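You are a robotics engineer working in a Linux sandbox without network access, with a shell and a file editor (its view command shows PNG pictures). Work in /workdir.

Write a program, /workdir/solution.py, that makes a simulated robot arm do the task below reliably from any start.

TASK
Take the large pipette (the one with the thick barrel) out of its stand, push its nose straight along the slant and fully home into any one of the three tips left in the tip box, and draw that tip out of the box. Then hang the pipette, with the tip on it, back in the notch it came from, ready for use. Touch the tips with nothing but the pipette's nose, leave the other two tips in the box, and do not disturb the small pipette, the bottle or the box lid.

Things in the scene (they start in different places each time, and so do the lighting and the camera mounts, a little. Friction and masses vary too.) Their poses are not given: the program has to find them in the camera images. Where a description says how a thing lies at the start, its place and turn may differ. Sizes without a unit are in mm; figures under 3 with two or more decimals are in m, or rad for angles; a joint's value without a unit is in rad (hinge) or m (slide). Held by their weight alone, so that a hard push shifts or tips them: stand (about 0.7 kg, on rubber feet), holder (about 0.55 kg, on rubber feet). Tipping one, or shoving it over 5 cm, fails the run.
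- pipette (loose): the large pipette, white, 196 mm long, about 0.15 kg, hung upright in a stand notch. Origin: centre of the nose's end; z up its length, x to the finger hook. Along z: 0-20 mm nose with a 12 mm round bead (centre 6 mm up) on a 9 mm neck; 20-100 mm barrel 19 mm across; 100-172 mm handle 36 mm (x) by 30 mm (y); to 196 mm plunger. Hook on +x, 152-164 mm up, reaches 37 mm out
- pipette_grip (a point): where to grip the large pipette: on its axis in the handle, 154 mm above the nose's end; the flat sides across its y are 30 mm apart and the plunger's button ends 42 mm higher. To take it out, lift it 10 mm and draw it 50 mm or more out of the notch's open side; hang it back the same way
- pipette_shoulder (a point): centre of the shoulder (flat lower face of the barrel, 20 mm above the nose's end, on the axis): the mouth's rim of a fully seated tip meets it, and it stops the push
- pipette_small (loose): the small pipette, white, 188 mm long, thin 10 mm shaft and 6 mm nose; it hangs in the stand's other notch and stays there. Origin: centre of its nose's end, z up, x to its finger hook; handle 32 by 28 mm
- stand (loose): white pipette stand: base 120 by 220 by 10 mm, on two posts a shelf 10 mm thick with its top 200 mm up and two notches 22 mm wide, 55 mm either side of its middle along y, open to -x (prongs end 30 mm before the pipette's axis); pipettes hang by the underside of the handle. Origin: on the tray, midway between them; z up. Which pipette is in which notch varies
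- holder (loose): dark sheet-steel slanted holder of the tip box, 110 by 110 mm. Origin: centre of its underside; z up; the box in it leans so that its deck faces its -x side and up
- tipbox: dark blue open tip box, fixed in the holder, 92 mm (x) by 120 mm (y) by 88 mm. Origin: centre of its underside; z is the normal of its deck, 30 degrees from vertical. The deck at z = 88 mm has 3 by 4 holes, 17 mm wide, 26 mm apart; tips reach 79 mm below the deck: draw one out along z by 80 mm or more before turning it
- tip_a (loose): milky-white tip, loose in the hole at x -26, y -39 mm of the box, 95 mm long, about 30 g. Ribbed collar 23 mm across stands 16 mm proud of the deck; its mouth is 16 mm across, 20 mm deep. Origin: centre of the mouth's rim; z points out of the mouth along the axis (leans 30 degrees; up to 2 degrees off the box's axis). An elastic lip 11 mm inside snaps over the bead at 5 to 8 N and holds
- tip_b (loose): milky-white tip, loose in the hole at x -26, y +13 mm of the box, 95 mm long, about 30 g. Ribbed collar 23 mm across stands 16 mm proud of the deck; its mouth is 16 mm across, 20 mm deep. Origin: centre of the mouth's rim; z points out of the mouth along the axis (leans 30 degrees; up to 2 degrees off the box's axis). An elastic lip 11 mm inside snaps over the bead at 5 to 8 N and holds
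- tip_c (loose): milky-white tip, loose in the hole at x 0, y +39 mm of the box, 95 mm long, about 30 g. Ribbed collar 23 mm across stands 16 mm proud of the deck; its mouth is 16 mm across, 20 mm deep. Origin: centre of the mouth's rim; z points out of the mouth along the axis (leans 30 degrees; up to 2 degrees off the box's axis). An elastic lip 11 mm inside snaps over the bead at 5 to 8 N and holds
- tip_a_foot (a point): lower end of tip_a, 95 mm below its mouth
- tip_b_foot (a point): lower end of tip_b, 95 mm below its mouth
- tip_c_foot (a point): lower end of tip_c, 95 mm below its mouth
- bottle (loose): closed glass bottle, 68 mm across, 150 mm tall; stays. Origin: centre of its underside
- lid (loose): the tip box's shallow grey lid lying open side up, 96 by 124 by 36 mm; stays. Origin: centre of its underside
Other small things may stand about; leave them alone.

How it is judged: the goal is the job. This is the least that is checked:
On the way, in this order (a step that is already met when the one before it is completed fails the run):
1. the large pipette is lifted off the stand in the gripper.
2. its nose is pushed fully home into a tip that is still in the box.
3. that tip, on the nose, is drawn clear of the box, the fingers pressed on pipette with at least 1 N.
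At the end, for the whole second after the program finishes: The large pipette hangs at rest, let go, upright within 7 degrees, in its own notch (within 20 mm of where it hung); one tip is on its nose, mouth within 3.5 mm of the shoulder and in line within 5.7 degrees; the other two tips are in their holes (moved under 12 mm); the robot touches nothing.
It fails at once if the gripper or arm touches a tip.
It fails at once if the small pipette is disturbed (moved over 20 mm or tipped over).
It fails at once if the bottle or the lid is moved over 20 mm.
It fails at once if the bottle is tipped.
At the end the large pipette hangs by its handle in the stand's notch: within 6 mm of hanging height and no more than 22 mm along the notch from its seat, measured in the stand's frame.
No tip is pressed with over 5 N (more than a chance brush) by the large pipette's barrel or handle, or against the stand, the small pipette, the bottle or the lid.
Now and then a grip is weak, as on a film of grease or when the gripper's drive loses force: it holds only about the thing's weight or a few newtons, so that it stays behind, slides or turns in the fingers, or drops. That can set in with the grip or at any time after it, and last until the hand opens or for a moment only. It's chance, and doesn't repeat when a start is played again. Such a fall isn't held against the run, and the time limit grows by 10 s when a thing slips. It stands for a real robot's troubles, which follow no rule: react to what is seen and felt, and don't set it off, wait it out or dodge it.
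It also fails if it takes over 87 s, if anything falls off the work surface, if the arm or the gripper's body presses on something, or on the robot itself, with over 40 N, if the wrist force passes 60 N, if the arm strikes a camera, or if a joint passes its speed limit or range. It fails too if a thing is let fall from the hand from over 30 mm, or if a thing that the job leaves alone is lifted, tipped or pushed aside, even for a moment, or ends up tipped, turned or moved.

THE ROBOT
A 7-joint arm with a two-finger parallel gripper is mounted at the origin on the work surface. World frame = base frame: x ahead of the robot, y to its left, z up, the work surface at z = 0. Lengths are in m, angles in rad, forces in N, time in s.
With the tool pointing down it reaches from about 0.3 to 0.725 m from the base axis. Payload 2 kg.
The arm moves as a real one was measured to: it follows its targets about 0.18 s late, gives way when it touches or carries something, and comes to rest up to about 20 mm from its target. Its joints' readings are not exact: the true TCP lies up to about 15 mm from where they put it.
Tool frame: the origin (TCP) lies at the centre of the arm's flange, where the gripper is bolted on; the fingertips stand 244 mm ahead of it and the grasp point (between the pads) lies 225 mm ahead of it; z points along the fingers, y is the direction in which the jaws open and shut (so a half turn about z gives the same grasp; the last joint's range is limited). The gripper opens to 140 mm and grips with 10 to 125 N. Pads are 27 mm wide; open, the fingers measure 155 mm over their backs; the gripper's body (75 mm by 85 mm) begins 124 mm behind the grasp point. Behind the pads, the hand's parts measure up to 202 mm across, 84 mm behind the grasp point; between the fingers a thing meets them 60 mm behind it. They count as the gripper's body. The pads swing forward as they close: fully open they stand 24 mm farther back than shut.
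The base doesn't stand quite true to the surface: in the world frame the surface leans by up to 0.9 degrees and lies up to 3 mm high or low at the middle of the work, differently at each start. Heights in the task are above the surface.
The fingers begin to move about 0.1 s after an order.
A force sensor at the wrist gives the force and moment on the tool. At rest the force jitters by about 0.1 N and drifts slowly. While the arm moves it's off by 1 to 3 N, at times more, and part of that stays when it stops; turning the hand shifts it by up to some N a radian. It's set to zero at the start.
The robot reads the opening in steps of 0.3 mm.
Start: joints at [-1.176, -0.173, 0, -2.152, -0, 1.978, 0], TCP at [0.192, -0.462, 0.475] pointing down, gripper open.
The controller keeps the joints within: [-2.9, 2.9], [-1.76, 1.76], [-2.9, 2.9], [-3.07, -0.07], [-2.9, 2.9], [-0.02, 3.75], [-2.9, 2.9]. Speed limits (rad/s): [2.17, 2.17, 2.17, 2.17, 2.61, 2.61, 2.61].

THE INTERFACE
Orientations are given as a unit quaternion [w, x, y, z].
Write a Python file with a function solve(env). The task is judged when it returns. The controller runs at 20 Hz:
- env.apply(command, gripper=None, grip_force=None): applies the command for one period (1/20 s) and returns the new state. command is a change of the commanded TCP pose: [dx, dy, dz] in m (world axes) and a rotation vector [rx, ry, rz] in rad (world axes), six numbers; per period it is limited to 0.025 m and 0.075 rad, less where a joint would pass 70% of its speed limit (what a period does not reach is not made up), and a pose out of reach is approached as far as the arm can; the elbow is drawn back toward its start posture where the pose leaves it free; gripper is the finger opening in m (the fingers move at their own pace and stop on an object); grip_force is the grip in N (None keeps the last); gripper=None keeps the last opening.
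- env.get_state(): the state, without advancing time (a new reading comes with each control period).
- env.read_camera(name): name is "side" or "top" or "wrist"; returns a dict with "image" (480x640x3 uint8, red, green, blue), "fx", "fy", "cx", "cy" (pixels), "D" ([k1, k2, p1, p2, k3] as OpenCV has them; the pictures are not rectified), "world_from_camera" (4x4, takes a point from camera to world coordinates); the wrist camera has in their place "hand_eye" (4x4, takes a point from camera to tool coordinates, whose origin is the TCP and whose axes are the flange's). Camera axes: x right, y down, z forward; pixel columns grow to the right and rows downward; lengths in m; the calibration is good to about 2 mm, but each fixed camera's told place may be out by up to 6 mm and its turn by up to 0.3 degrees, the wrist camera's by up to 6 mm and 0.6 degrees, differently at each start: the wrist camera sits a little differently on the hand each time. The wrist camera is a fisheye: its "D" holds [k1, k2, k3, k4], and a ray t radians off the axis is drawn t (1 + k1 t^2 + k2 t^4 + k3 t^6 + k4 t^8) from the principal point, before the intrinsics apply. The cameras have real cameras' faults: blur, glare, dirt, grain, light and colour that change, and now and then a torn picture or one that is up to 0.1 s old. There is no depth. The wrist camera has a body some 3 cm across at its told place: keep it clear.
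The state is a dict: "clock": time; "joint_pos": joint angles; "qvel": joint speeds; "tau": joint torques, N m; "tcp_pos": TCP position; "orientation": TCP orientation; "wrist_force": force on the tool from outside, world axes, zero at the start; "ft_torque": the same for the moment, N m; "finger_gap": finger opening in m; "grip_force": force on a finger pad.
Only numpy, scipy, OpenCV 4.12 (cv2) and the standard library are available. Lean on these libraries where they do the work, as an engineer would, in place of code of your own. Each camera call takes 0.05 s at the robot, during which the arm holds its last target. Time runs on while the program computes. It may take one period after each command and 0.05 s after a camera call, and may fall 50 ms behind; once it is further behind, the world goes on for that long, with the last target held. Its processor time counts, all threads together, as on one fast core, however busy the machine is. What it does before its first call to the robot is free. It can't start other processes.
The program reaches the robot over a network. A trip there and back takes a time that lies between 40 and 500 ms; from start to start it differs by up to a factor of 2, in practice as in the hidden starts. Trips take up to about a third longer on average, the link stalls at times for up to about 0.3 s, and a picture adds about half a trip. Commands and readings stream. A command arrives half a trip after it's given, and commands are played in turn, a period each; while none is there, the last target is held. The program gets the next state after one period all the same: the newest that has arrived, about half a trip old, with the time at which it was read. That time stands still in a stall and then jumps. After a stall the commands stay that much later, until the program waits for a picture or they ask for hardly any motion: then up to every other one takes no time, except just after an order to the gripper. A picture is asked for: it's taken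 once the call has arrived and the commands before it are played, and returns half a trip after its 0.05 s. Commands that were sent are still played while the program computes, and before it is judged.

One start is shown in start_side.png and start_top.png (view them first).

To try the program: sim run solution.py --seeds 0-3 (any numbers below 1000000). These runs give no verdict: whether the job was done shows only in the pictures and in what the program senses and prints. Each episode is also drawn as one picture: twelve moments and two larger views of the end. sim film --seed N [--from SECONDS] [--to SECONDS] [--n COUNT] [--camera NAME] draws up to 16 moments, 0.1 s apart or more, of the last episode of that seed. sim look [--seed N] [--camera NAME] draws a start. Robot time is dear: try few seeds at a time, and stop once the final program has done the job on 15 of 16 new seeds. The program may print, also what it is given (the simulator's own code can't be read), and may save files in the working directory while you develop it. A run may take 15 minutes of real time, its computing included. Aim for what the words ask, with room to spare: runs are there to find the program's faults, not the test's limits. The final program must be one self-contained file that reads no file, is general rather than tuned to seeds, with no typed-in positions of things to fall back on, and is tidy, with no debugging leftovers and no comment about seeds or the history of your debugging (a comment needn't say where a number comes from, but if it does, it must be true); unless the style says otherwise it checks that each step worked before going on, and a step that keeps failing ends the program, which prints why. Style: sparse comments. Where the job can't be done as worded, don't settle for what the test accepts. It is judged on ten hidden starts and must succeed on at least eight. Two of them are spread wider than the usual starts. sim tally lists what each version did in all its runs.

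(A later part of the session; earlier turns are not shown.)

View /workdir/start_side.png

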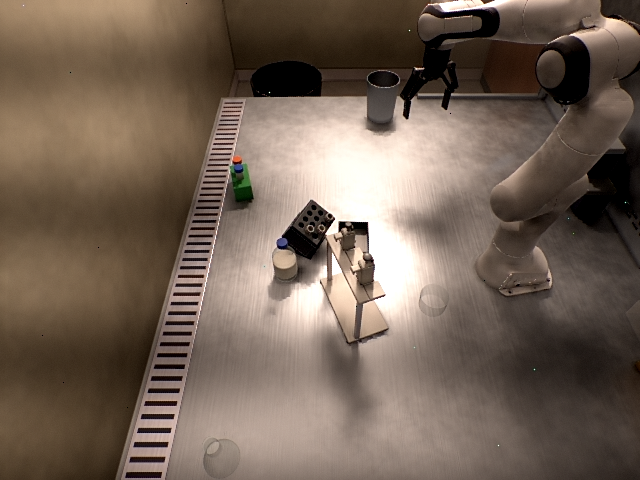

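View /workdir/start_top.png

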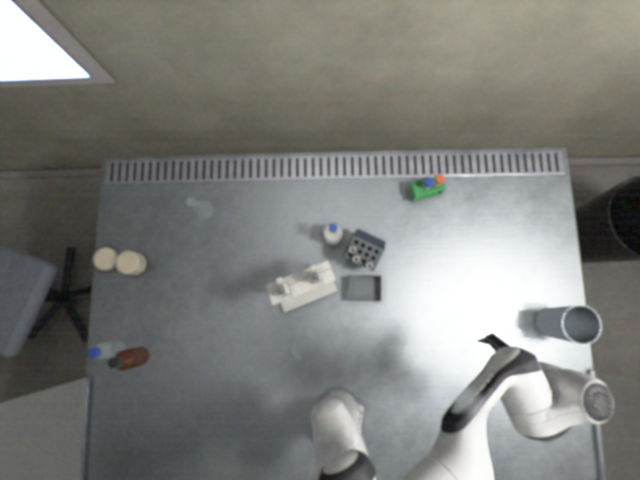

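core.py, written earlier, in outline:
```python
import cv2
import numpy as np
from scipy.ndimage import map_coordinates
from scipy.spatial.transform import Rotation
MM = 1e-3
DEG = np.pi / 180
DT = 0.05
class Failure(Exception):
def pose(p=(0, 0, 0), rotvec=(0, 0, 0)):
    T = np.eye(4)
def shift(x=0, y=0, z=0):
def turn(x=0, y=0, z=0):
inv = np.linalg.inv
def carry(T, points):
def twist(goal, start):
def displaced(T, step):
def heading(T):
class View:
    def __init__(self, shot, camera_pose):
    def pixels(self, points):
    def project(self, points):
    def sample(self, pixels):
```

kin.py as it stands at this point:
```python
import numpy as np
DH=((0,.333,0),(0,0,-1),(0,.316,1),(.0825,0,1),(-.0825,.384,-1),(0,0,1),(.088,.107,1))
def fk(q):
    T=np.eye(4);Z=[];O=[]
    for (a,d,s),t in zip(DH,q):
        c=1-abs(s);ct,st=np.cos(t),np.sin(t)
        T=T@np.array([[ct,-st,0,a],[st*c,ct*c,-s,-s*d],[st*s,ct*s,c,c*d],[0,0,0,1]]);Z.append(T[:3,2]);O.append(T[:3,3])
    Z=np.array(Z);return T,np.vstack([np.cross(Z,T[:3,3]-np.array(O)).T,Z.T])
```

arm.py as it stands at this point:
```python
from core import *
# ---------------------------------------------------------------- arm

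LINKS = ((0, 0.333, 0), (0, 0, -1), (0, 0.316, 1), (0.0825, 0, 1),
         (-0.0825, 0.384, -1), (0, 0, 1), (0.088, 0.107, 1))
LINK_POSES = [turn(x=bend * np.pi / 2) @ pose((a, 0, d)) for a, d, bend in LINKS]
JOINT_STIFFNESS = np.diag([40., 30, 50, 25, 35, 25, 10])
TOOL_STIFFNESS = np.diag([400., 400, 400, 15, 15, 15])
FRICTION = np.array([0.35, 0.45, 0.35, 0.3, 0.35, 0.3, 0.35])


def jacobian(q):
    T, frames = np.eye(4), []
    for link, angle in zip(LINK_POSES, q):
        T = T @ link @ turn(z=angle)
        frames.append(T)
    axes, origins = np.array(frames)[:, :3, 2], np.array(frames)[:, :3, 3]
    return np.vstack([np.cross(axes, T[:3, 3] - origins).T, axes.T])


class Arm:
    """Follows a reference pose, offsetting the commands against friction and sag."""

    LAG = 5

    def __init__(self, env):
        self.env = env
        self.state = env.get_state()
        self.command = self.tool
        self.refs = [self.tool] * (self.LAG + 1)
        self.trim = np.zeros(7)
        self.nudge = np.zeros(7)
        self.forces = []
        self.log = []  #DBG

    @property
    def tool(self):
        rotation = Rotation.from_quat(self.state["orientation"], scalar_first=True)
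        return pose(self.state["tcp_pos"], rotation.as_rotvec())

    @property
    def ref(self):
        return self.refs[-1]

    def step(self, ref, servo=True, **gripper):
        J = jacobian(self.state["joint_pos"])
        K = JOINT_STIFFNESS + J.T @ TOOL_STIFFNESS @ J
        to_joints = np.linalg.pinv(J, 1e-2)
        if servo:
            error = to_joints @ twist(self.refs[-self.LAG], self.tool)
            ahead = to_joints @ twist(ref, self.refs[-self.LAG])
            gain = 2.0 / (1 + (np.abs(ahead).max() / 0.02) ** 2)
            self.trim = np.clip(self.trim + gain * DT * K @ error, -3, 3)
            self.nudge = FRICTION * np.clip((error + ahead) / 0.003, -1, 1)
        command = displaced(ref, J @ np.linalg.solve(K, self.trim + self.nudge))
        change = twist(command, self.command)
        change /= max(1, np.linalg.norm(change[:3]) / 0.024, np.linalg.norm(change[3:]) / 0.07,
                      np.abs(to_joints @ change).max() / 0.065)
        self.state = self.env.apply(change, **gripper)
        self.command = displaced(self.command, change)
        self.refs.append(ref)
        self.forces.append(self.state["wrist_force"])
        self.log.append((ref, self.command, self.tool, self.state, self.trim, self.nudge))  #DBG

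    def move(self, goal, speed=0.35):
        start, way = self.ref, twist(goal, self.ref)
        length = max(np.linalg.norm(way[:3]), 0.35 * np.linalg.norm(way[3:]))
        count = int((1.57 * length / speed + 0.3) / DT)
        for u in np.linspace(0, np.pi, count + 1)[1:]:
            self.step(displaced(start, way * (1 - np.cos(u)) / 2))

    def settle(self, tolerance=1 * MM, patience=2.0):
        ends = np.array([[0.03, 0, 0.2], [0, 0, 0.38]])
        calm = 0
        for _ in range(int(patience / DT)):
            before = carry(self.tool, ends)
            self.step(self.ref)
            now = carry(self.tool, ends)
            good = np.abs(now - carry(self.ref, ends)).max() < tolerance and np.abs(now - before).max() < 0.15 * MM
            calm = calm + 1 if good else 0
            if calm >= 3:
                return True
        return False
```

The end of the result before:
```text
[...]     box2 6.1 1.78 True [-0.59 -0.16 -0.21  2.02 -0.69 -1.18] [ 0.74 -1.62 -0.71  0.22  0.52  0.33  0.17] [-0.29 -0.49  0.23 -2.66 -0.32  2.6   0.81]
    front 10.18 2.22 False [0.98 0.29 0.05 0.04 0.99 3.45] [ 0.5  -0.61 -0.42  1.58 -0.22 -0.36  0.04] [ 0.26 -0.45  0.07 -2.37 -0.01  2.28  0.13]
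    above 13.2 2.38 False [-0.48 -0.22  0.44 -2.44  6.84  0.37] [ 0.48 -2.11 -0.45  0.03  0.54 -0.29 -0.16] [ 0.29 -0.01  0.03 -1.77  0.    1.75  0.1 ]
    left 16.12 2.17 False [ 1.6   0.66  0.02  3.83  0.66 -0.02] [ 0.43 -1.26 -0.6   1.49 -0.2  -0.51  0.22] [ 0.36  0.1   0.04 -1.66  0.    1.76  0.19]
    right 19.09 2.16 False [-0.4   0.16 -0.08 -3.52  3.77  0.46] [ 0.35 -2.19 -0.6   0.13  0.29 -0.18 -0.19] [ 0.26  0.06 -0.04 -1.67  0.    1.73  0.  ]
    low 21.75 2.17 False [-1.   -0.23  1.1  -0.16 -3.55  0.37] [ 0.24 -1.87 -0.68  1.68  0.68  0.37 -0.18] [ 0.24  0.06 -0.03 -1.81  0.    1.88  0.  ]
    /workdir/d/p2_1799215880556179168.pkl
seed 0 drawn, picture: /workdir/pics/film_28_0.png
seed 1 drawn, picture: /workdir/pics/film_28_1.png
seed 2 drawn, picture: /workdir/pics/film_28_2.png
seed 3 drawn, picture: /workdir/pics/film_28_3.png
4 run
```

```bash
cd /workdir; python3 -c "
import cv2,numpy as np,pickle,glob
from core import *
F=sorted(glob.glob('d/p2*'))
I=[]
for f in F[1:]:
    l,p=pickle.load(open(f,'rb'))[:2]
    for k in (2,4,6): I.append(cv2.resize(p[k][1]['image'][170:330,250:410,::-1],(640,640),interpolation=cv2.INTER_CUBIC))
cv2.imwrite('m.png',np.vstack([np.hstack(I[k:k+3]) for k in (0,3,6)]))
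np.set_printoptions(precision=1,suppress=True,linewidth=200)
for i in range(len(l)-110,len(l),3): print(twist(l[i][2],l[i-5][0])*1e3,(l[i][3]['joint_pos']-l[i-1][3]['joint_pos'])*1e3,l[i][4],l[i][5])
"
```

View /workdir/m.png

```text
[ 1.6  0.1  1.7 -3.1 -1.6 -4.2] [ 0.8 -0.  -0.8 -0.  -0.   0.   0. ] [-0.4 -0.8  0.9  1.  -0.6 -0.2  0.2] [-0.1 -0.5  0.1 -0.3  0.3  0.3 -0.3]
[ 1.5  0.5  1.6 -3.9 -1.9 -3.8] [ 1.3 -0.  -1.1 -0.   0.   0.   0. ] [-0.3 -0.7  1.   0.8 -0.5 -0.2  0.1] [-0.2 -0.5  0.1 -0.3  0.3  0.3 -0.3]
[ 1.3  0.8  1.  -5.7 -1.2 -3.6] [ 0.1 -0.  -0.2 -0.1 -0.   0.   0. ] [-0.3 -0.7  1.   0.6 -0.5 -0.2  0.1] [-0.3 -0.5 -0.1 -0.3  0.3  0.3 -0.3]
[ 1.4  0.4  0.6 -6.4 -0.6 -4.5] [ 0.   0.  -0.6 -0.4  0.   0.   0. ] [-0.4 -0.7  1.   0.6 -0.4 -0.2  0.1] [-0.3 -0.5 -0.3 -0.3  0.3  0.3 -0.3]
[ 6.6  7.8 -1.8 -8.2  1.1 -6.1] [-0.  -0.9 -1.8 -2.2  0.  -0.  -1.3] [-0.4 -0.8  1.   0.6 -0.4 -0.2  0.1] [-0.3 -0.5 -0.3 -0.3  0.3  0.3 -0.3]
[ 16.4  21.3  -5.9 -15.7   5.2  -4.8] [ -0.8 -12.   -6.8 -15.9   0.    2.1  -7.8] [-0.4 -0.8  1.   0.6 -0.4 -0.2  0.1] [-0.3 -0.5 -0.3 -0.3  0.3  0.3 -0.3]
[ 22.2  24.9  -5.3 -23.1   6.2  -3.7] [ -7.2 -24.2  -6.5 -27.3   0.1   2.7 -13.3] [-0.4 -0.8  1.   0.6 -0.4 -0.2  0.1] [-0.3 -0.5 -0.3 -0.3  0.3  0.3 -0.3]
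[ 21.5  19.   -1.2 -24.4   6.5  -5.7] [ -8.4 -26.4  -6.3 -28.    1.1   1.9 -13.8] [-0.7 -1.2  0.7  0.4 -0.4 -0.2  0.1] [-0.3 -0.5 -0.3 -0.3  0.3  0.3 -0.3]
[ 11.8   4.    3.8 -22.1   5.4  -8.6] [ -4.3 -18.   -3.4 -19.4   0.7   2.3  -7. ] [-1.5 -2.5  0.  -0.6 -0.2 -0.1 -0. ] [-0.3 -0.5 -0.3 -0.3  0.3  0.3 -0.3]
[  4.1  -1.9   4.6 -20.6   3.6  -8.4] [-0.  -6.1 -0.2 -8.5  0.1  2.8 -0.6] [-1.4 -2.7  0.2 -1.3  0.1 -0.  -0.1] [ 0.  -0.5  0.2 -0.3  0.3  0.3 -0.3]
[ -0.4  -2.8   1.3 -17.    3.3  -5.5] [ 0.  -4.4  0.  -8.5  1.3  4.6 -1.2] [-1.1 -2.7  0.4 -1.6  0.3  0.1 -0.2] [ 0.1 -0.5  0.2 -0.3  0.3  0.3 -0.3]
[ -3.4  -3.2  -1.4 -11.8   2.5  -2.9] [-0.  -3.4 -0.  -6.4  1.8  3.9 -1.1] [-0.9 -2.6  0.6 -1.6  0.6  0.2 -0.2] [ 0.1  0.5  0.1  0.3  0.3  0.3 -0.3]
[-5.3 -3.2 -3.  -5.8  1.  -0.8] [-0.  -1.6 -0.  -3.1  1.8  2.5 -0.9] [-0.8 -2.5  0.8 -1.2  0.7  0.3 -0.2] [ 0.1  0.5  0.1  0.3  0.3 -0.3 -0.1]
[-5.3 -2.7 -3.1 -0.8  0.3  0.1] [-0.   0.   0.   0.   1.6  0.2 -0.3] [-0.6 -2.4  0.9 -0.7  0.8  0.4 -0.2] [ 0.1  0.5  0.1  0.3  0.3 -0.3  0.2]
[-5.3 -2.5 -3.1  1.9  1.  -0.5] [ 0.   0.  -0.   0.   0.8  0.  -0. ] [-0.6 -2.3  1.  -0.3  0.8  0.4 -0.2] [ 0.1  0.5  0.1  0.3 -0.1 -0.3  0.2]
[-5.4 -2.4 -3.1  2.9  1.3 -0.6] [-0.  0.  0. -0. -0.  0.  0.] [-0.5 -2.2  1.1  0.2  0.8  0.4 -0.2] [ 0.1  0.5  0.1  0.3 -0.3 -0.3  0.2]
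[-5.4 -2.2 -3.1  2.9  1.3 -0.3] [ 0.   0.   0.2 -0.  -0.  -0.   0. ] [-0.4 -2.1  1.2  0.7  0.8  0.4 -0.2] [ 0.1  0.5  0.1  0.3 -0.3 -0.3  0.2]
[-5.4 -1.8 -2.8  3.   0.7  0.3] [-0.  -0.   0.2  0.4 -0.   0.   0. ] [-0.3 -1.9  1.2  1.2  0.7  0.5 -0.2] [ 0.1  0.5  0.1  0.3 -0.3 -0.3  0.2]
[-5.3 -1.5 -1.5  3.7 -2.   0.9] [ 0.  -0.   0.2  1.3  0.  -0.   0. ] [-0.3 -1.8  1.2  1.6  0.7  0.5 -0.2] [ 0.   0.5  0.   0.3 -0.3 -0.3  0.2]
[-4.9 -1.2  0.3  4.6 -5.6  1.2] [ 0.   0.2  0.1  1.7 -0.   0.  -0. ] [-0.3 -1.5  1.2  1.9  0.7  0.5 -0.2] [ 0.   0.5  0.   0.3 -0.3 -0.3  0.2]
[ -1.1  -0.1   1.6   5.7 -10.1   1.2] [-0.   9.9  0.  12.3  0.  -0.   0. ] [-0.3 -1.2  1.2  2.   0.6  0.4 -0.2] [ 0.   0.5  0.   0.3 -0.3 -0.3  0.2]
[ 0.   0.2  1.   5.5 -9.6  1.2] [ 0.   0.8  0.   0.5 -0.   0.  -0. ] [-0.3 -1.1  1.2  1.9  0.6  0.3 -0.2] [ 0.   0.3  0.  -0.3 -0.3  0.3  0.2]
[ 1.3  0.5  2.6  4.7 -6.9  1.2] [ 0.   1.8  0.  -2.2  0.   3.8  0. ] [-0.3 -1.1  1.2  1.9  0.6  0.3 -0.2] [ 0.  -0.5  0.  -0.3 -0.3  0.3  0.2]
[ 3.4  1.   7.6  5.3 -9.4  1.1] [  0.    1.8   0.  -18.8  -0.   21.2   0. ] [-0.3 -1.1  1.2  1.9  0.6  0.3 -0.2] [ 0.  -0.5  0.  -0.3 -0.3  0.3  0.2]
[ 4.   1.2  8.4  4.1 -5.3  0.9] [  0.    2.4  -0.  -14.8  -0.   15.1  -0. ] [-0.3 -0.7  1.2  1.3  0.6  0.3 -0.2] [ 0.  -0.5  0.  -0.3 -0.3  0.3  0.2]
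[3.8 1.1 1.5 2.5 0.7 0.9] [-0.   0.6  0.  -5.  -0.   4.1  0. ] [-0.3 -0.3  1.2  0.6  0.5  0.3 -0.1] [ 0.  -0.5  0.  -0.3 -0.3  0.3  0.2]
[3.6 1.1 0.3 2.3 1.4 0.8] [0. 0. 0. 0. 0. 0. 0.] [-0.4 -0.4  1.2  0.3  0.5  0.3 -0.1] [ 0.  -0.5  0.  -0.3 -0.3  0.3  0.2]
[ 3.5  1.  -1.3  2.2  1.8  0.8] [-0.  -0.  -0.  -0.4 -0.   0.3  0. ] [-0.4 -0.6  1.2  0.2  0.4  0.3 -0.1] [ 0.  -0.5  0.  -0.3 -0.3  0.1  0.2]
[ 3.4  1.  -1.5  2.2  2.   0.8] [-0.  -0.  -0.  -0.2  0.   0.1 -0. ] [-0.4 -0.9  1.2  0.1  0.4  0.2 -0.1] [ 0.  -0.5  0.  -0.3 -0.3  0.1  0.2]
[ 3.3  1.  -2.   2.   2.6  0.8] [ 0.  -0.   0.  -0.4 -0.   0.1  0. ] [-0.4 -1.2  1.2  0.1  0.4  0.2 -0.1] [ 0.  -0.5  0.  -0.3 -0.3  0.   0.2]
[ 3.2  1.  -2.4  1.8  3.4  0.8] [ 0.  -0.  -0.  -0.2 -0.   0.  -0. ] [-0.4 -1.5  1.1  0.1  0.3  0.2 -0.1] [ 0.  -0.5  0.  -0.3 -0.3  0.   0.2]
[ 2.9  0.9 -2.5  1.7  3.8  0.8] [-0.  -0.5  0.  -0.5  0.  -0.   0. ] [-0.4 -1.9  1.1  0.1  0.3  0.2 -0.1] [ 0.  -0.5  0.  -0.3 -0.3  0.   0.2]
[ 2.2  0.7 -2.1  1.8  3.4  0.8] [ 0.  -1.  -0.  -0.8  0.   0.  -0. ] [-0.4 -2.2  1.1  0.1  0.2  0.2 -0.1] [ 0.  -0.5  0.  -0.3 -0.3  0.   0.2]
[ 1.3  0.4 -1.3  2.1  2.4  0.8] [-0.  -1.3  0.  -0.9 -0.  -0.  -0. ] [-0.4 -2.5  1.1  0.2  0.2  0.2 -0.1] [ 0.  -0.5  0.  -0.3 -0.3  0.   0.2]
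[ 0.2  0.2 -0.4  2.5  1.3  0.8] [-0.  -1.3  0.  -0.9 -0.  -0.  -0. ] [-0.4 -2.6  1.1  0.2  0.2  0.2 -0.1] [ 0.  -0.4  0.  -0.2 -0.3  0.   0.2]
[-0.6 -0.1  0.4  2.7  0.4  0.8] [ 0.  -1.   0.  -0.7  0.   0.  -0. ] [-0.4 -2.6  1.1  0.2  0.1  0.2 -0. ] [ 0.   0.2  0.   0.1 -0.3  0.   0.2]
[-1.2 -0.2  1.   2.9 -0.3  0.8] [ 0.  -0.6  0.  -0.3 -0.  -0.  -0. ] [-0.5 -2.5  1.1  0.2  0.1  0.2 -0. ] [ 0.   0.5  0.   0.3 -0.3  0.   0.2]
```

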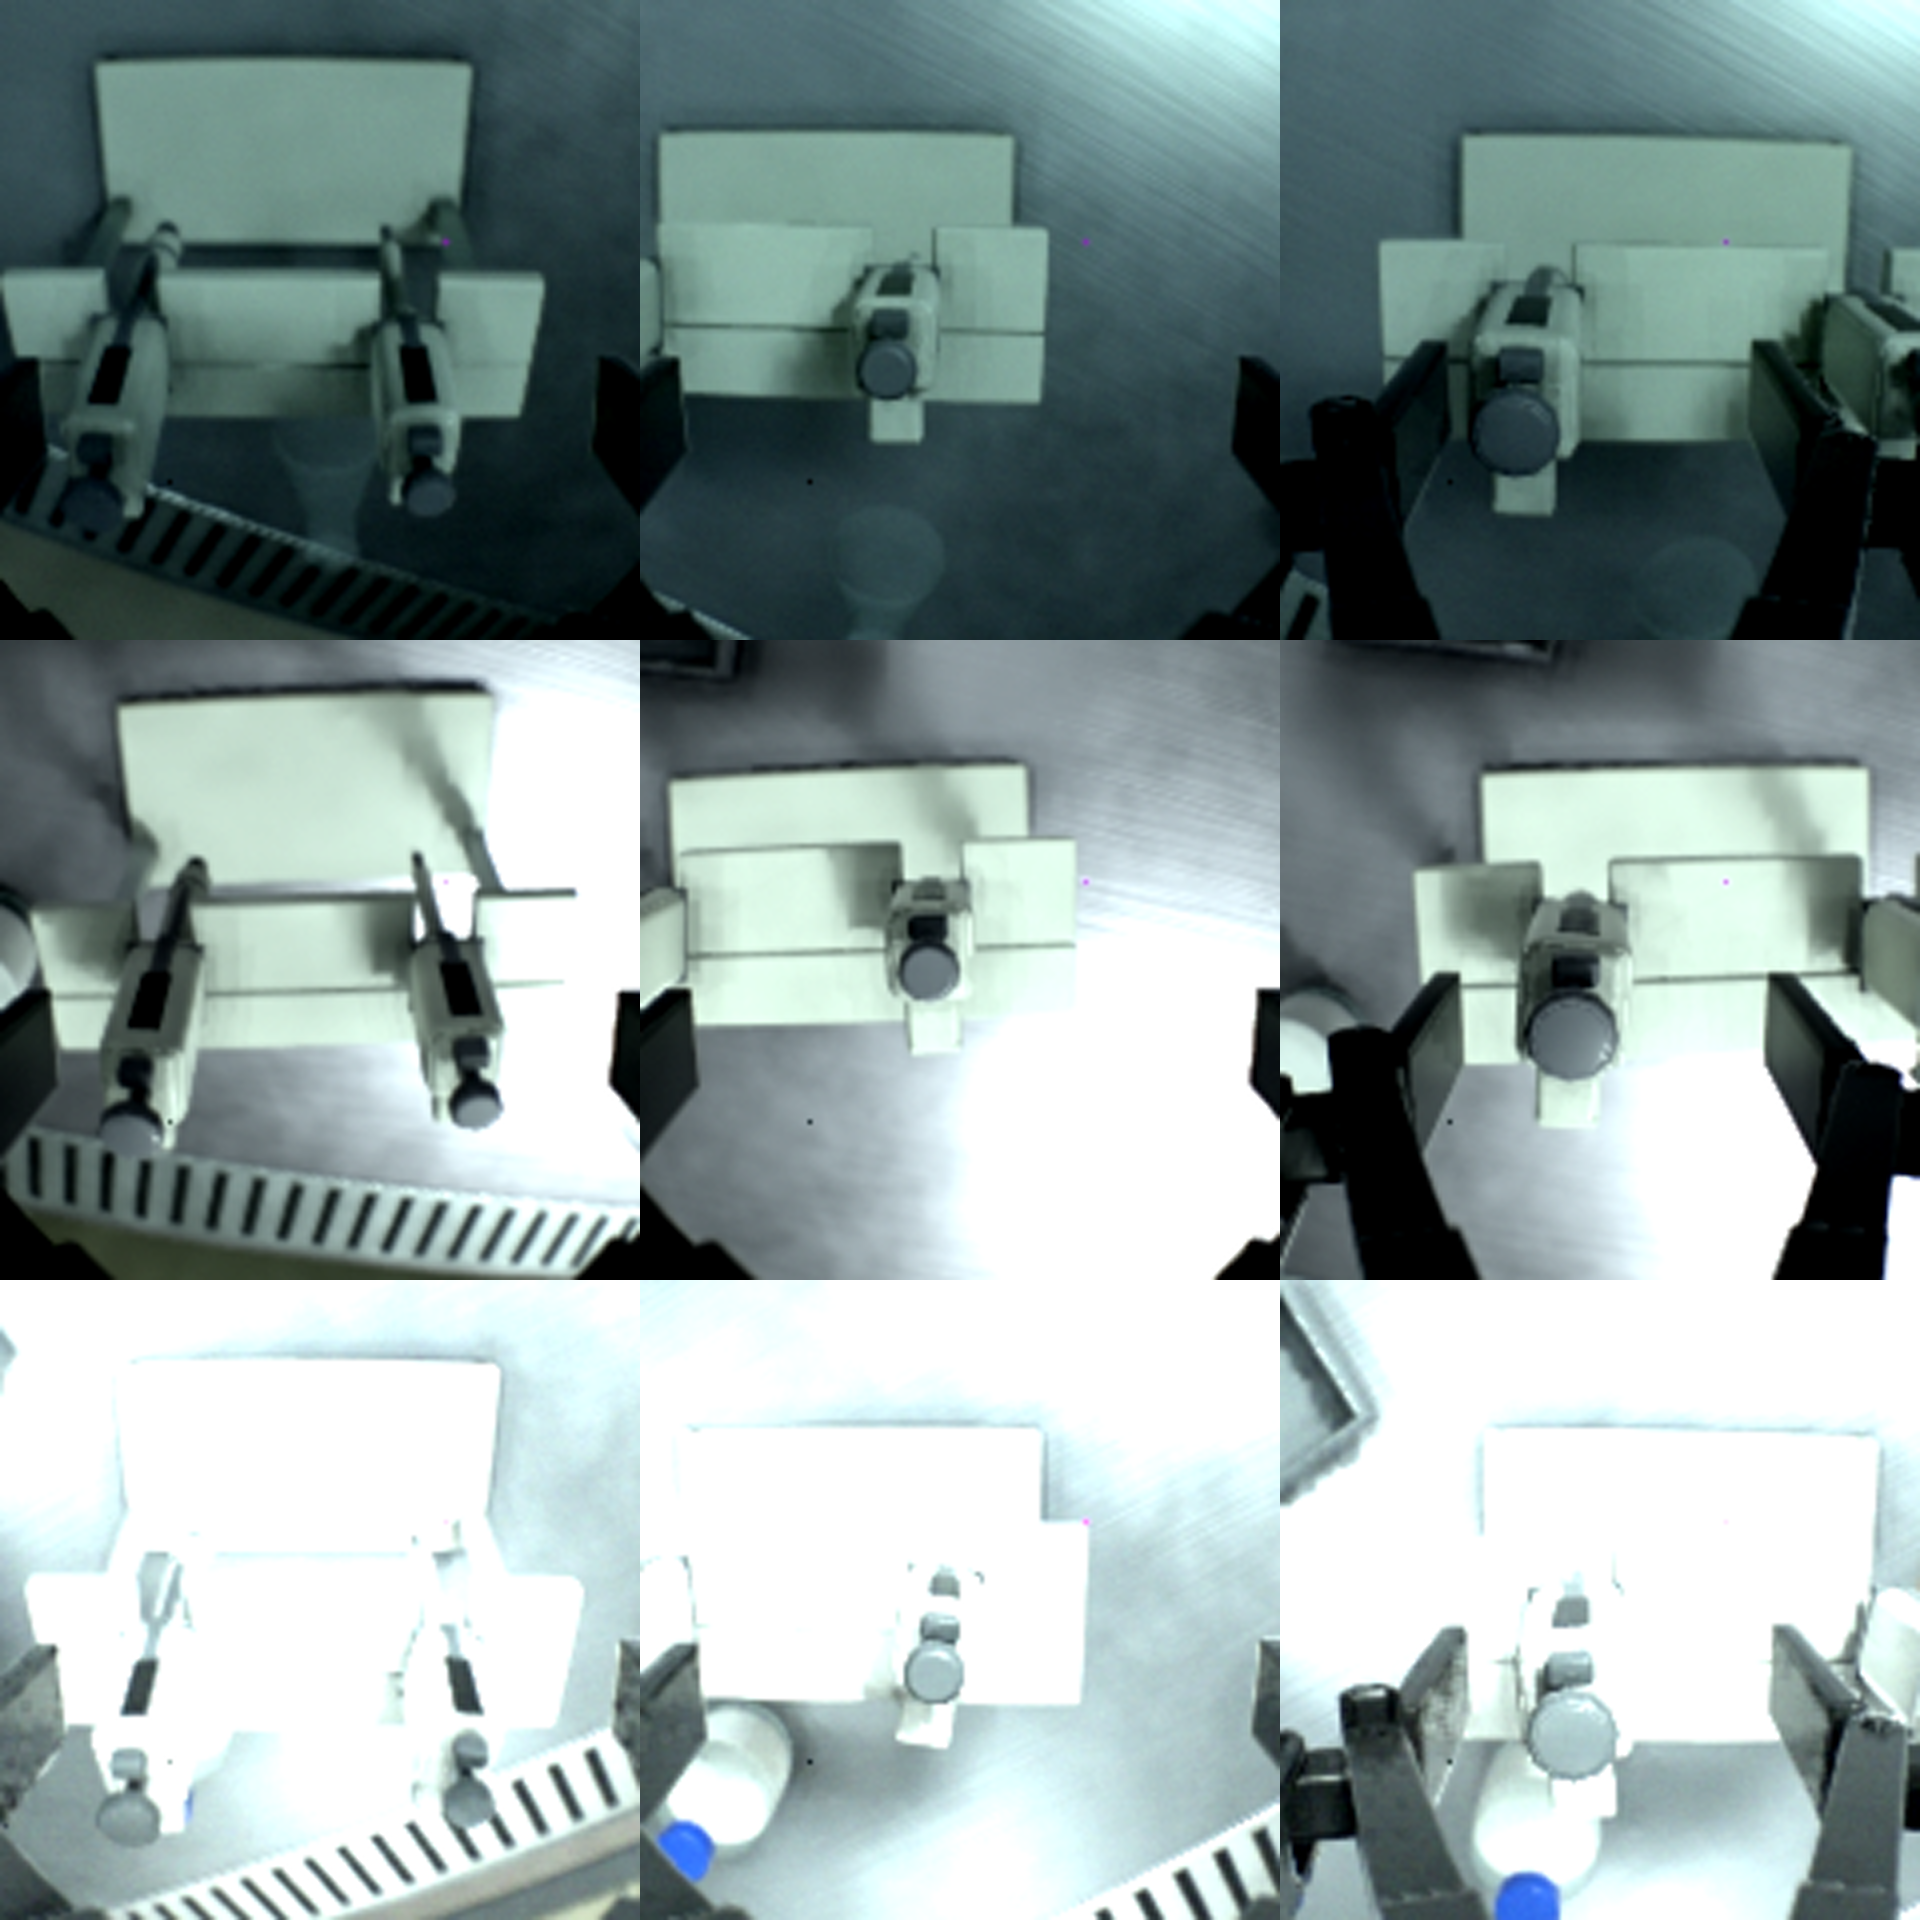

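```bash
cd /workdir; cat > dyn.py <<'E'
import numpy as np
from arm import *
MASS=[4.97,.647,3.23,3.59,1.23,1.67,.735,1.3]
COM=[(.004,.002,-.048),(-.003,-.029,.003),(.0275,.039,-.0665),(-.053,.104,.027),(-.012,.041,-.038),(.06,-.014,-.01),(.01,-.004,.062-.107),(0,0,.08)]
INER=[.01,.02,.03,.025,.02,.004,.008,.005]
def dyn(q):
    T=np.eye(4);F=[]
    for l,a in zip(LINK_POSES,q): T=T@l@turn(z=a);F.append(T)
    F=np.array(F);Z=F[:,:3,2];O=F[:,:3,3];M=np.zeros((7,7));g=np.zeros(7)
    for i in range(8):
        k=min(i,6);c=carry(F[k],np.array(COM[i]));m=(np.arange(7)<=k)
        Jv=np.cross(Z,c-O).T*m;Jw=Z.T*m;M+=MASS[i]*Jv.T@Jv+INER[i]*Jw.T@Jw;g+=MASS[i]*9.81*Jv[2]
    return M,g
E
cat > t3.py <<'E'
import pickle,glob
from dyn import *
from scipy.signal import savgol_filter as sg
from scipy.interpolate import interp1d
np.set_printoptions(precision=2,suppress=True,linewidth=200)
R=[];L=[]
for f in sorted(glob.glob('d/p2*')):
    l=pickle.load(open(f,'rb'))[0];t=np.array([x[3]['clock'] for x in l]);v=np.array([x[3]['qvel'] for x in l])
    for i in range(8,len(l)-1):
        if t[i+1]-t[i-7]>.43 or min(np.diff(t[i-7:i+2]))<.02: continue
        s=l[i][3];M,g=dyn(s['joint_pos']);a=(v[i+1]-v[i-1])/(t[i+1]-t[i-1]);vv=(l[i+1][3]['joint_pos']-l[i-1][3]['joint_pos'])/(t[i+1]-t[i-1])
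        R.append((s['tau']-g,M@a,a,vv,g,v[i]));L.append((f,jacobian(s['joint_pos']),[twist(l[i-k][1],l[i][2]) for k in range(7)]))
R=np.array(R)
for j in range(7):
    y,Ma,a,v,g,_=R[:,:,j].T;m=abs(v)>.01
    A=np.c_[Ma,a,v,np.sign(v),np.sign(v)*abs(g),g,g*0+1][m];c=np.linalg.lstsq(A,y[m],rcond=None)[0];print(j,c,np.std(A@c-y[m]))
    print('   ',np.array([np.median(y[(v>a)&(v<b)]) for a,b in((-1,-.2),(-.2,-.05),(-.05,-.015),(-.015,-.003),(.003,.015),(.015,.05),(.05,.2),(.2,1))]))
for f in sorted(glob.glob('d/p2*')):
  for k in range(6):
    A=[];Y=[]
    for r,(ff,J,e) in zip(R,L):
        if ff!=f: continue
        n=JOINT_STIFFNESS@np.linalg.svd(J)[2][-1];P=np.eye(7)-np.outer(n,n)/(n@n);eq=np.linalg.pinv(J)@e[k];v=r[5]
        A.append(P@np.c_[JOINT_STIFFNESS@eq,J[:3].T@e[k][:3],J[3:].T@e[k][3:],-np.array([4,6,5,5,3,2,1])*v,-J[:3].T@J[:3]@v,-J[3:].T@J[3:]@v,np.eye(7)]);Y.append(P@r[0])
    A=np.vstack(A);Y=np.hstack(Y);c=np.linalg.lstsq(A,Y,rcond=None)[0];print(k,c,np.std(A@c-Y))
E
python3 t3.py 2>&1 | grep -v Warn
```

```text
0 [ 1.    0.18  1.11  0.75  0.    0.   -0.4 ] 0.2541073026100951
    [-1.62 -0.94 -1.1  -1.01  0.24  0.35  0.45  0.67]
1 [1.03 0.06 0.02 1.18 0.   0.01 0.31] 0.33718066259328877
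    [-1.28 -0.99 -1.35 -1.55  1.19  1.19  0.96  1.43]
2 [ 0.99 -0.02  0.96  0.73 -0.04  0.02 -0.32] 0.16277576303381114
    [-1.24 -1.12 -1.04 -0.92  0.44  0.23  0.97  0.22]
3 [ 1.02  0.07 -0.04  2.61 -0.06  0.05 -1.24] 0.1628907217310847
    [-1.13 -0.97 -0.94 -0.93  0.96  0.88  0.98  0.85]
4 [ 0.74  0.09  0.04  0.85 -0.01  0.06 -0.01] 0.09166028284477086
    [-0.8  -0.91 -0.8  -0.78  0.86  0.88  0.88  0.88]
5 [ 0.81  0.06  0.04  0.53  0.01 -0.14  0.16] 0.03810912745743081
    [-0.88 -0.88 -0.92 -0.92  0.33  0.27  0.34  0.3 ]
6 [ 1.58  0.03  0.01  0.5   1.   -0.22 -0.01] 0.02463127725749618
    [-0.54 -0.5  -0.51 -0.51  0.51  0.51  0.5   0.49]
0 [  0.3  127.03  12.36   0.19  26.05   3.34  -0.95   0.26  -0.06  -0.27   0.17  -0.31  -0.08] 0.4561363677397593
1 [  0.39 163.85  15.48   0.31  27.99   3.38  -0.83   0.37  -0.23  -0.36   0.14  -0.31  -0.06] 0.4297053012256273
2 [  0.5  202.71  17.65   0.43  26.93   2.87  -0.7    0.49  -0.4   -0.45   0.12  -0.29  -0.04] 0.42041053017695146
3 [  0.63 221.75  18.11   0.5   19.73   1.9   -0.6    0.56  -0.51  -0.51   0.11  -0.27  -0.02] 0.44836817053759204
4 [  0.71 196.82  16.81   0.41   7.19   0.8   -0.59   0.49  -0.45  -0.49   0.12  -0.23  -0.02] 0.5094776699394346
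5 [  0.69 151.68  14.98   0.17  -3.52  -0.12  -0.7    0.34  -0.23  -0.42   0.15  -0.21  -0.03] 0.5660071253983974
0 [  0.46 164.58   6.99   0.45  30.78   2.52  -0.39   0.7   -0.43  -0.46   0.11  -0.19  -0.07] 0.4231282191476839
1 [  0.59 224.37   9.93   0.62  35.13   2.81  -0.42   0.85  -0.34  -0.6    0.08  -0.16  -0.06] 0.3551030750684967
2 [  0.77 310.47  12.73   0.79  38.02   2.69  -0.44   1.07  -0.22  -0.81   0.05  -0.13  -0.04] 0.27719065545061583
3 [  0.93 407.29  14.54   0.86  34.29   2.03  -0.46   1.3   -0.09  -1.05   0.04  -0.1   -0.02] 0.25974870218095336
4 [  0.96 447.2   14.39   0.64  18.41   0.94  -0.46   1.38   0.    -1.17   0.06  -0.11   0.01] 0.3811852533480684
5 [  0.81 401.34  12.64   0.23  -2.29  -0.08  -0.45   1.23   0.01  -1.07   0.1   -0.15   0.01] 0.516339247221938
0 [  0.47 142.81   9.15   0.47  28.48   3.19  -0.19  -0.06  -0.39  -0.25   0.1   -0.34  -0.07] 0.4089023482654422
1 [  0.59 205.15  12.61   0.65  33.7    3.51  -0.23   0.11  -0.3   -0.4    0.06  -0.31  -0.07] 0.3308456915236564
2 [  0.77 295.77  15.37   0.85  37.56   3.26  -0.28   0.36  -0.18  -0.63   0.02  -0.28  -0.05] 0.2278868665664285
3 [  0.97 391.75  16.38   0.97  33.67   2.36  -0.33   0.63  -0.03  -0.88   0.01  -0.25  -0.03] 0.17013115092446013
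4 [  1.08 415.57  15.32   0.83  16.44   1.12  -0.35   0.69   0.05  -0.97   0.03  -0.22   0.  ] 0.2950039599275963
5 [  1.   357.58  13.63   0.41  -3.89   0.06  -0.27   0.53  -0.04  -0.85   0.07  -0.22   0.01] 0.4369305632825491
0 [  0.35 141.51   9.97   0.26  30.45   3.16  -0.64   0.44  -0.16  -0.24   0.04  -0.35  -0.02] 0.4306202885991429
1 [  0.46 188.5   12.52   0.41  34.03   3.41  -0.54   0.56  -0.24  -0.34   0.01  -0.35  -0.02] 0.37338059223478454
2 [  0.61 248.62  15.14   0.58  35.41   3.39  -0.42   0.73  -0.32  -0.46  -0.01  -0.34  -0.01] 0.31360926366635133
3 [  0.78 302.07  17.35   0.68  30.21   2.99  -0.31   0.87  -0.35  -0.57  -0.02  -0.32  -0.01] 0.3020027772038013
4 [  0.84 306.36  18.2    0.55  16.21   2.15  -0.29   0.89  -0.27  -0.6    0.    -0.3    0.  ] 0.38742657925725754
5 [  0.75 259.72  17.45   0.23   0.62   1.07  -0.39   0.77  -0.08  -0.53   0.05  -0.3    0.01] 0.49613795051055487
```

```bash
cd /workdir; python3 - <<'E'
s=open('arm.py').read()
a=s.index('FRICTION =');b=s.index('def jacobian')
s=s[:a]+'''JOINT_DAMPING = np.diag([4., 6, 5, 5, 3, 2, 1])
TOOL_DAMPING = np.diag([37., 37, 37, 2, 2, 2])
FRICTION = np.array([0.65, 1.2, 0.68, 0.93, 0.85, 0.6, 0.5])
FRICTION_BIAS = np.array([-0.38, 0, -0.32, 0, 0, -0.3, 0])
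PAR=dict(ki=1.,f=.85,e0=.002,ah=2.,ff=.8,kp=.3,dead=.002)


'''+s[b:]
a=s.index('        if servo:');b=s.index('        change = twist')
s=s[:a]+'''        rate = to_joints @ twist(ref, self.ref) / DT
        if servo:
            error = to_joints @ twist(self.refs[-self.LAG], self.tool)
            ahead = to_joints @ twist(ref, self.refs[-self.LAG])
            qvel = self.state["qvel"]
            drift = qvel - to_joints @ J @ qvel
            gain = PAR['ki'] / (1 + (np.abs(ahead).max() / 0.015) ** 2)
            self.trim = np.clip(self.trim + gain * DT * np.clip(K @ error, -.4, .4), -3, 3)
            wanted = error + PAR['ah'] * 0.15 * rate + PAR.get('dr',.2) * drift - PAR.get('kd',0)*(qvel-drift)
            self.nudge = PAR['f'] * FRICTION * np.clip(wanted / PAR['e0'], -1, 1) + PAR['kp']*np.clip(K@error,-1,1)
        drag = PAR['ff'] * (JOINT_DAMPING + J.T @ TOOL_DAMPING @ J) @ rate
        command = displaced(ref, J @ np.linalg.solve(K, FRICTION_BIAS + self.trim + self.nudge + drag))
'''+s[b:]
s=s.replace('LAG = 5','LAG = 4')
open('arm.py','w').write(s)
E
cat > fake.py <<'E'
from dyn import *
from kin import fk
import pickle,glob,sys
class Fake:
    def __init__(s,q,delay=2,fs=1.,strib=.1,b=0):
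        s.q=q.copy();s.qc=q.copy();s.v=q*0;s.t=0;s.fs=fs;s.strib=strib;s.b=b;s.rng=np.random.default_rng(0);s.buf=[s.st()]*delay;s.cur=s.buf[0];s.C=fk(q)[0]
    def st(s):
        T=fk(s.q)[0];return dict(clock=s.t,joint_pos=s.q.copy(),qvel=s.v+s.rng.normal(0,.002,7),tcp_pos=T[:3,3],orientation=Rotation.from_matrix(T[:3,:3]).as_quat(scalar_first=True),wrist_force=np.zeros(3))
    def get_state(s): return s.cur
    def apply(s,c,**k):
        s.C=displaced(s.C,c);q0=s.qc.copy();T,J=fk(s.qc);n=np.linalg.svd(J)[2][-1];s.qc=s.qc-n*n[2]*s.qc[2]*.04
        for _ in range(2): T,J=fk(s.qc);s.qc=s.qc+np.linalg.pinv(J)@twist(s.C,T)
        J=fk(s.q)[1];K=JOINT_STIFFNESS+J.T@TOOL_STIFFNESS@J;D=JOINT_DAMPING+J.T@TOOL_DAMPING@J;M=dyn(s.q)[0]+np.diag([.1,.1,.1,.08,.08,.06,.03]);h=.01
        A=M+h*D;Al=A.tolist()
        for i in range(5):
            r=(M@s.v+h*(K@(q0+(s.qc-q0)*(i+1)/5-s.q)-FRICTION_BIAS+s.b*J[2])).tolist();f=(h*FRICTION*s.fs*(1+s.strib*(2*np.exp(-abs(s.v)/.04)-1))).tolist();v=s.v.tolist()
            for _ in range(8):
                for j in range(7):
                    x=r[j]-sum(a*b for a,b in zip(Al[j],v))+Al[j][j]*v[j];v[j]=(max(x-f[j],0)+min(x+f[j],0))/Al[j][j]
            s.v=np.array(v);s.q=s.q+h*s.v
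        s.t+=.05;s.buf.append(s.st());s.cur=s.buf.pop(0);return s.cur
if __name__=='__main__':
  np.set_printoptions(precision=2,suppress=True,linewidth=200)
  for f in sorted(glob.glob('d/p2*'))[1:3]:
    l=pickle.load(open(f,'rb'))[0]
    for kw in (dict(),dict(delay=3),dict(strib=0),dict(strib=.2),dict(fs=1.15),dict(b=1),dict(b=-1)):
        e=Fake(l[0][3]['joint_pos'],**kw);E=[]
        for i,x in enumerate(l):
            if i:
              for _ in range(int((x[3]['clock']-l[i-1][3]['clock'])/.05-.6)): e.apply(np.zeros(6))
            s=e.apply(twist(x[1],e.C))
            if np.abs(x[3]['qvel']).max()<.1: E.append(twist(fk(s['joint_pos'])[0],x[2]))
        print(kw,np.mean(E,0)*1e3,np.std(E,0)*1e3)
E
export OPENBLAS_NUM_THREADS=1; python3 fake.py
```

```text
{} [-0.63  1.02  4.59  1.29 -3.54  1.37] [0.79 0.78 1.04 2.76 3.39 2.36]
{'delay': 3} [-0.59  1.    4.54  1.3  -3.55  1.15] [0.64 0.71 1.   2.53 3.38 1.91]
{'strib': 0} [-0.65  1.01  4.55  1.43 -3.35  1.67] [0.7  0.75 1.03 2.56 3.19 2.25]
{'strib': 0.2} [-0.62  0.97  4.66  1.22 -3.78  1.39] [1.05 0.86 1.08 3.2  3.45 2.35]
{'fs': 1.15} [-0.53  1.08  4.61  0.4  -5.3   0.97] [1.01 0.79 1.08 3.12 3.6  3.77]
{'b': 1} [-0.8   0.88  6.53  2.53 -6.14  1.43] [0.81 0.78 1.33 2.47 3.65 2.42]
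{'b': -1} [-0.46  1.17  2.64  0.04 -0.95  1.3 ] [0.81 0.8  0.79 3.3  3.18 2.3 ]
{} [-1.18  1.2   4.18 -0.15 -6.49  4.11] [0.84 0.79 0.94 2.37 2.5  5.91]
{'delay': 3} [-1.2   1.18  4.15 -0.28 -6.52  3.98] [0.68 0.74 0.85 2.34 2.49 6.  ]
{'strib': 0} [-1.3   1.11  4.2   0.45 -6.54  4.09] [0.83 0.76 0.91 2.12 2.11 5.8 ]
{'strib': 0.2} [-1.1   1.29  4.16  0.17 -6.31  4.11] [0.97 0.86 1.   2.68 2.92 6.03]
{'fs': 1.15} [-1.12  1.25  3.81 -2.41 -7.91  3.28] [1.14 0.8  0.87 3.06 4.05 7.34]
{'b': 1} [-1.27  1.15  6.08  0.44 -9.47  4.15] [0.94 0.79 1.21 2.45 2.68 5.96]
{'b': -1} [-1.09  1.25  2.27 -0.74 -3.53  4.07] [0.76 0.8  0.72 2.52 2.42 5.85]
```

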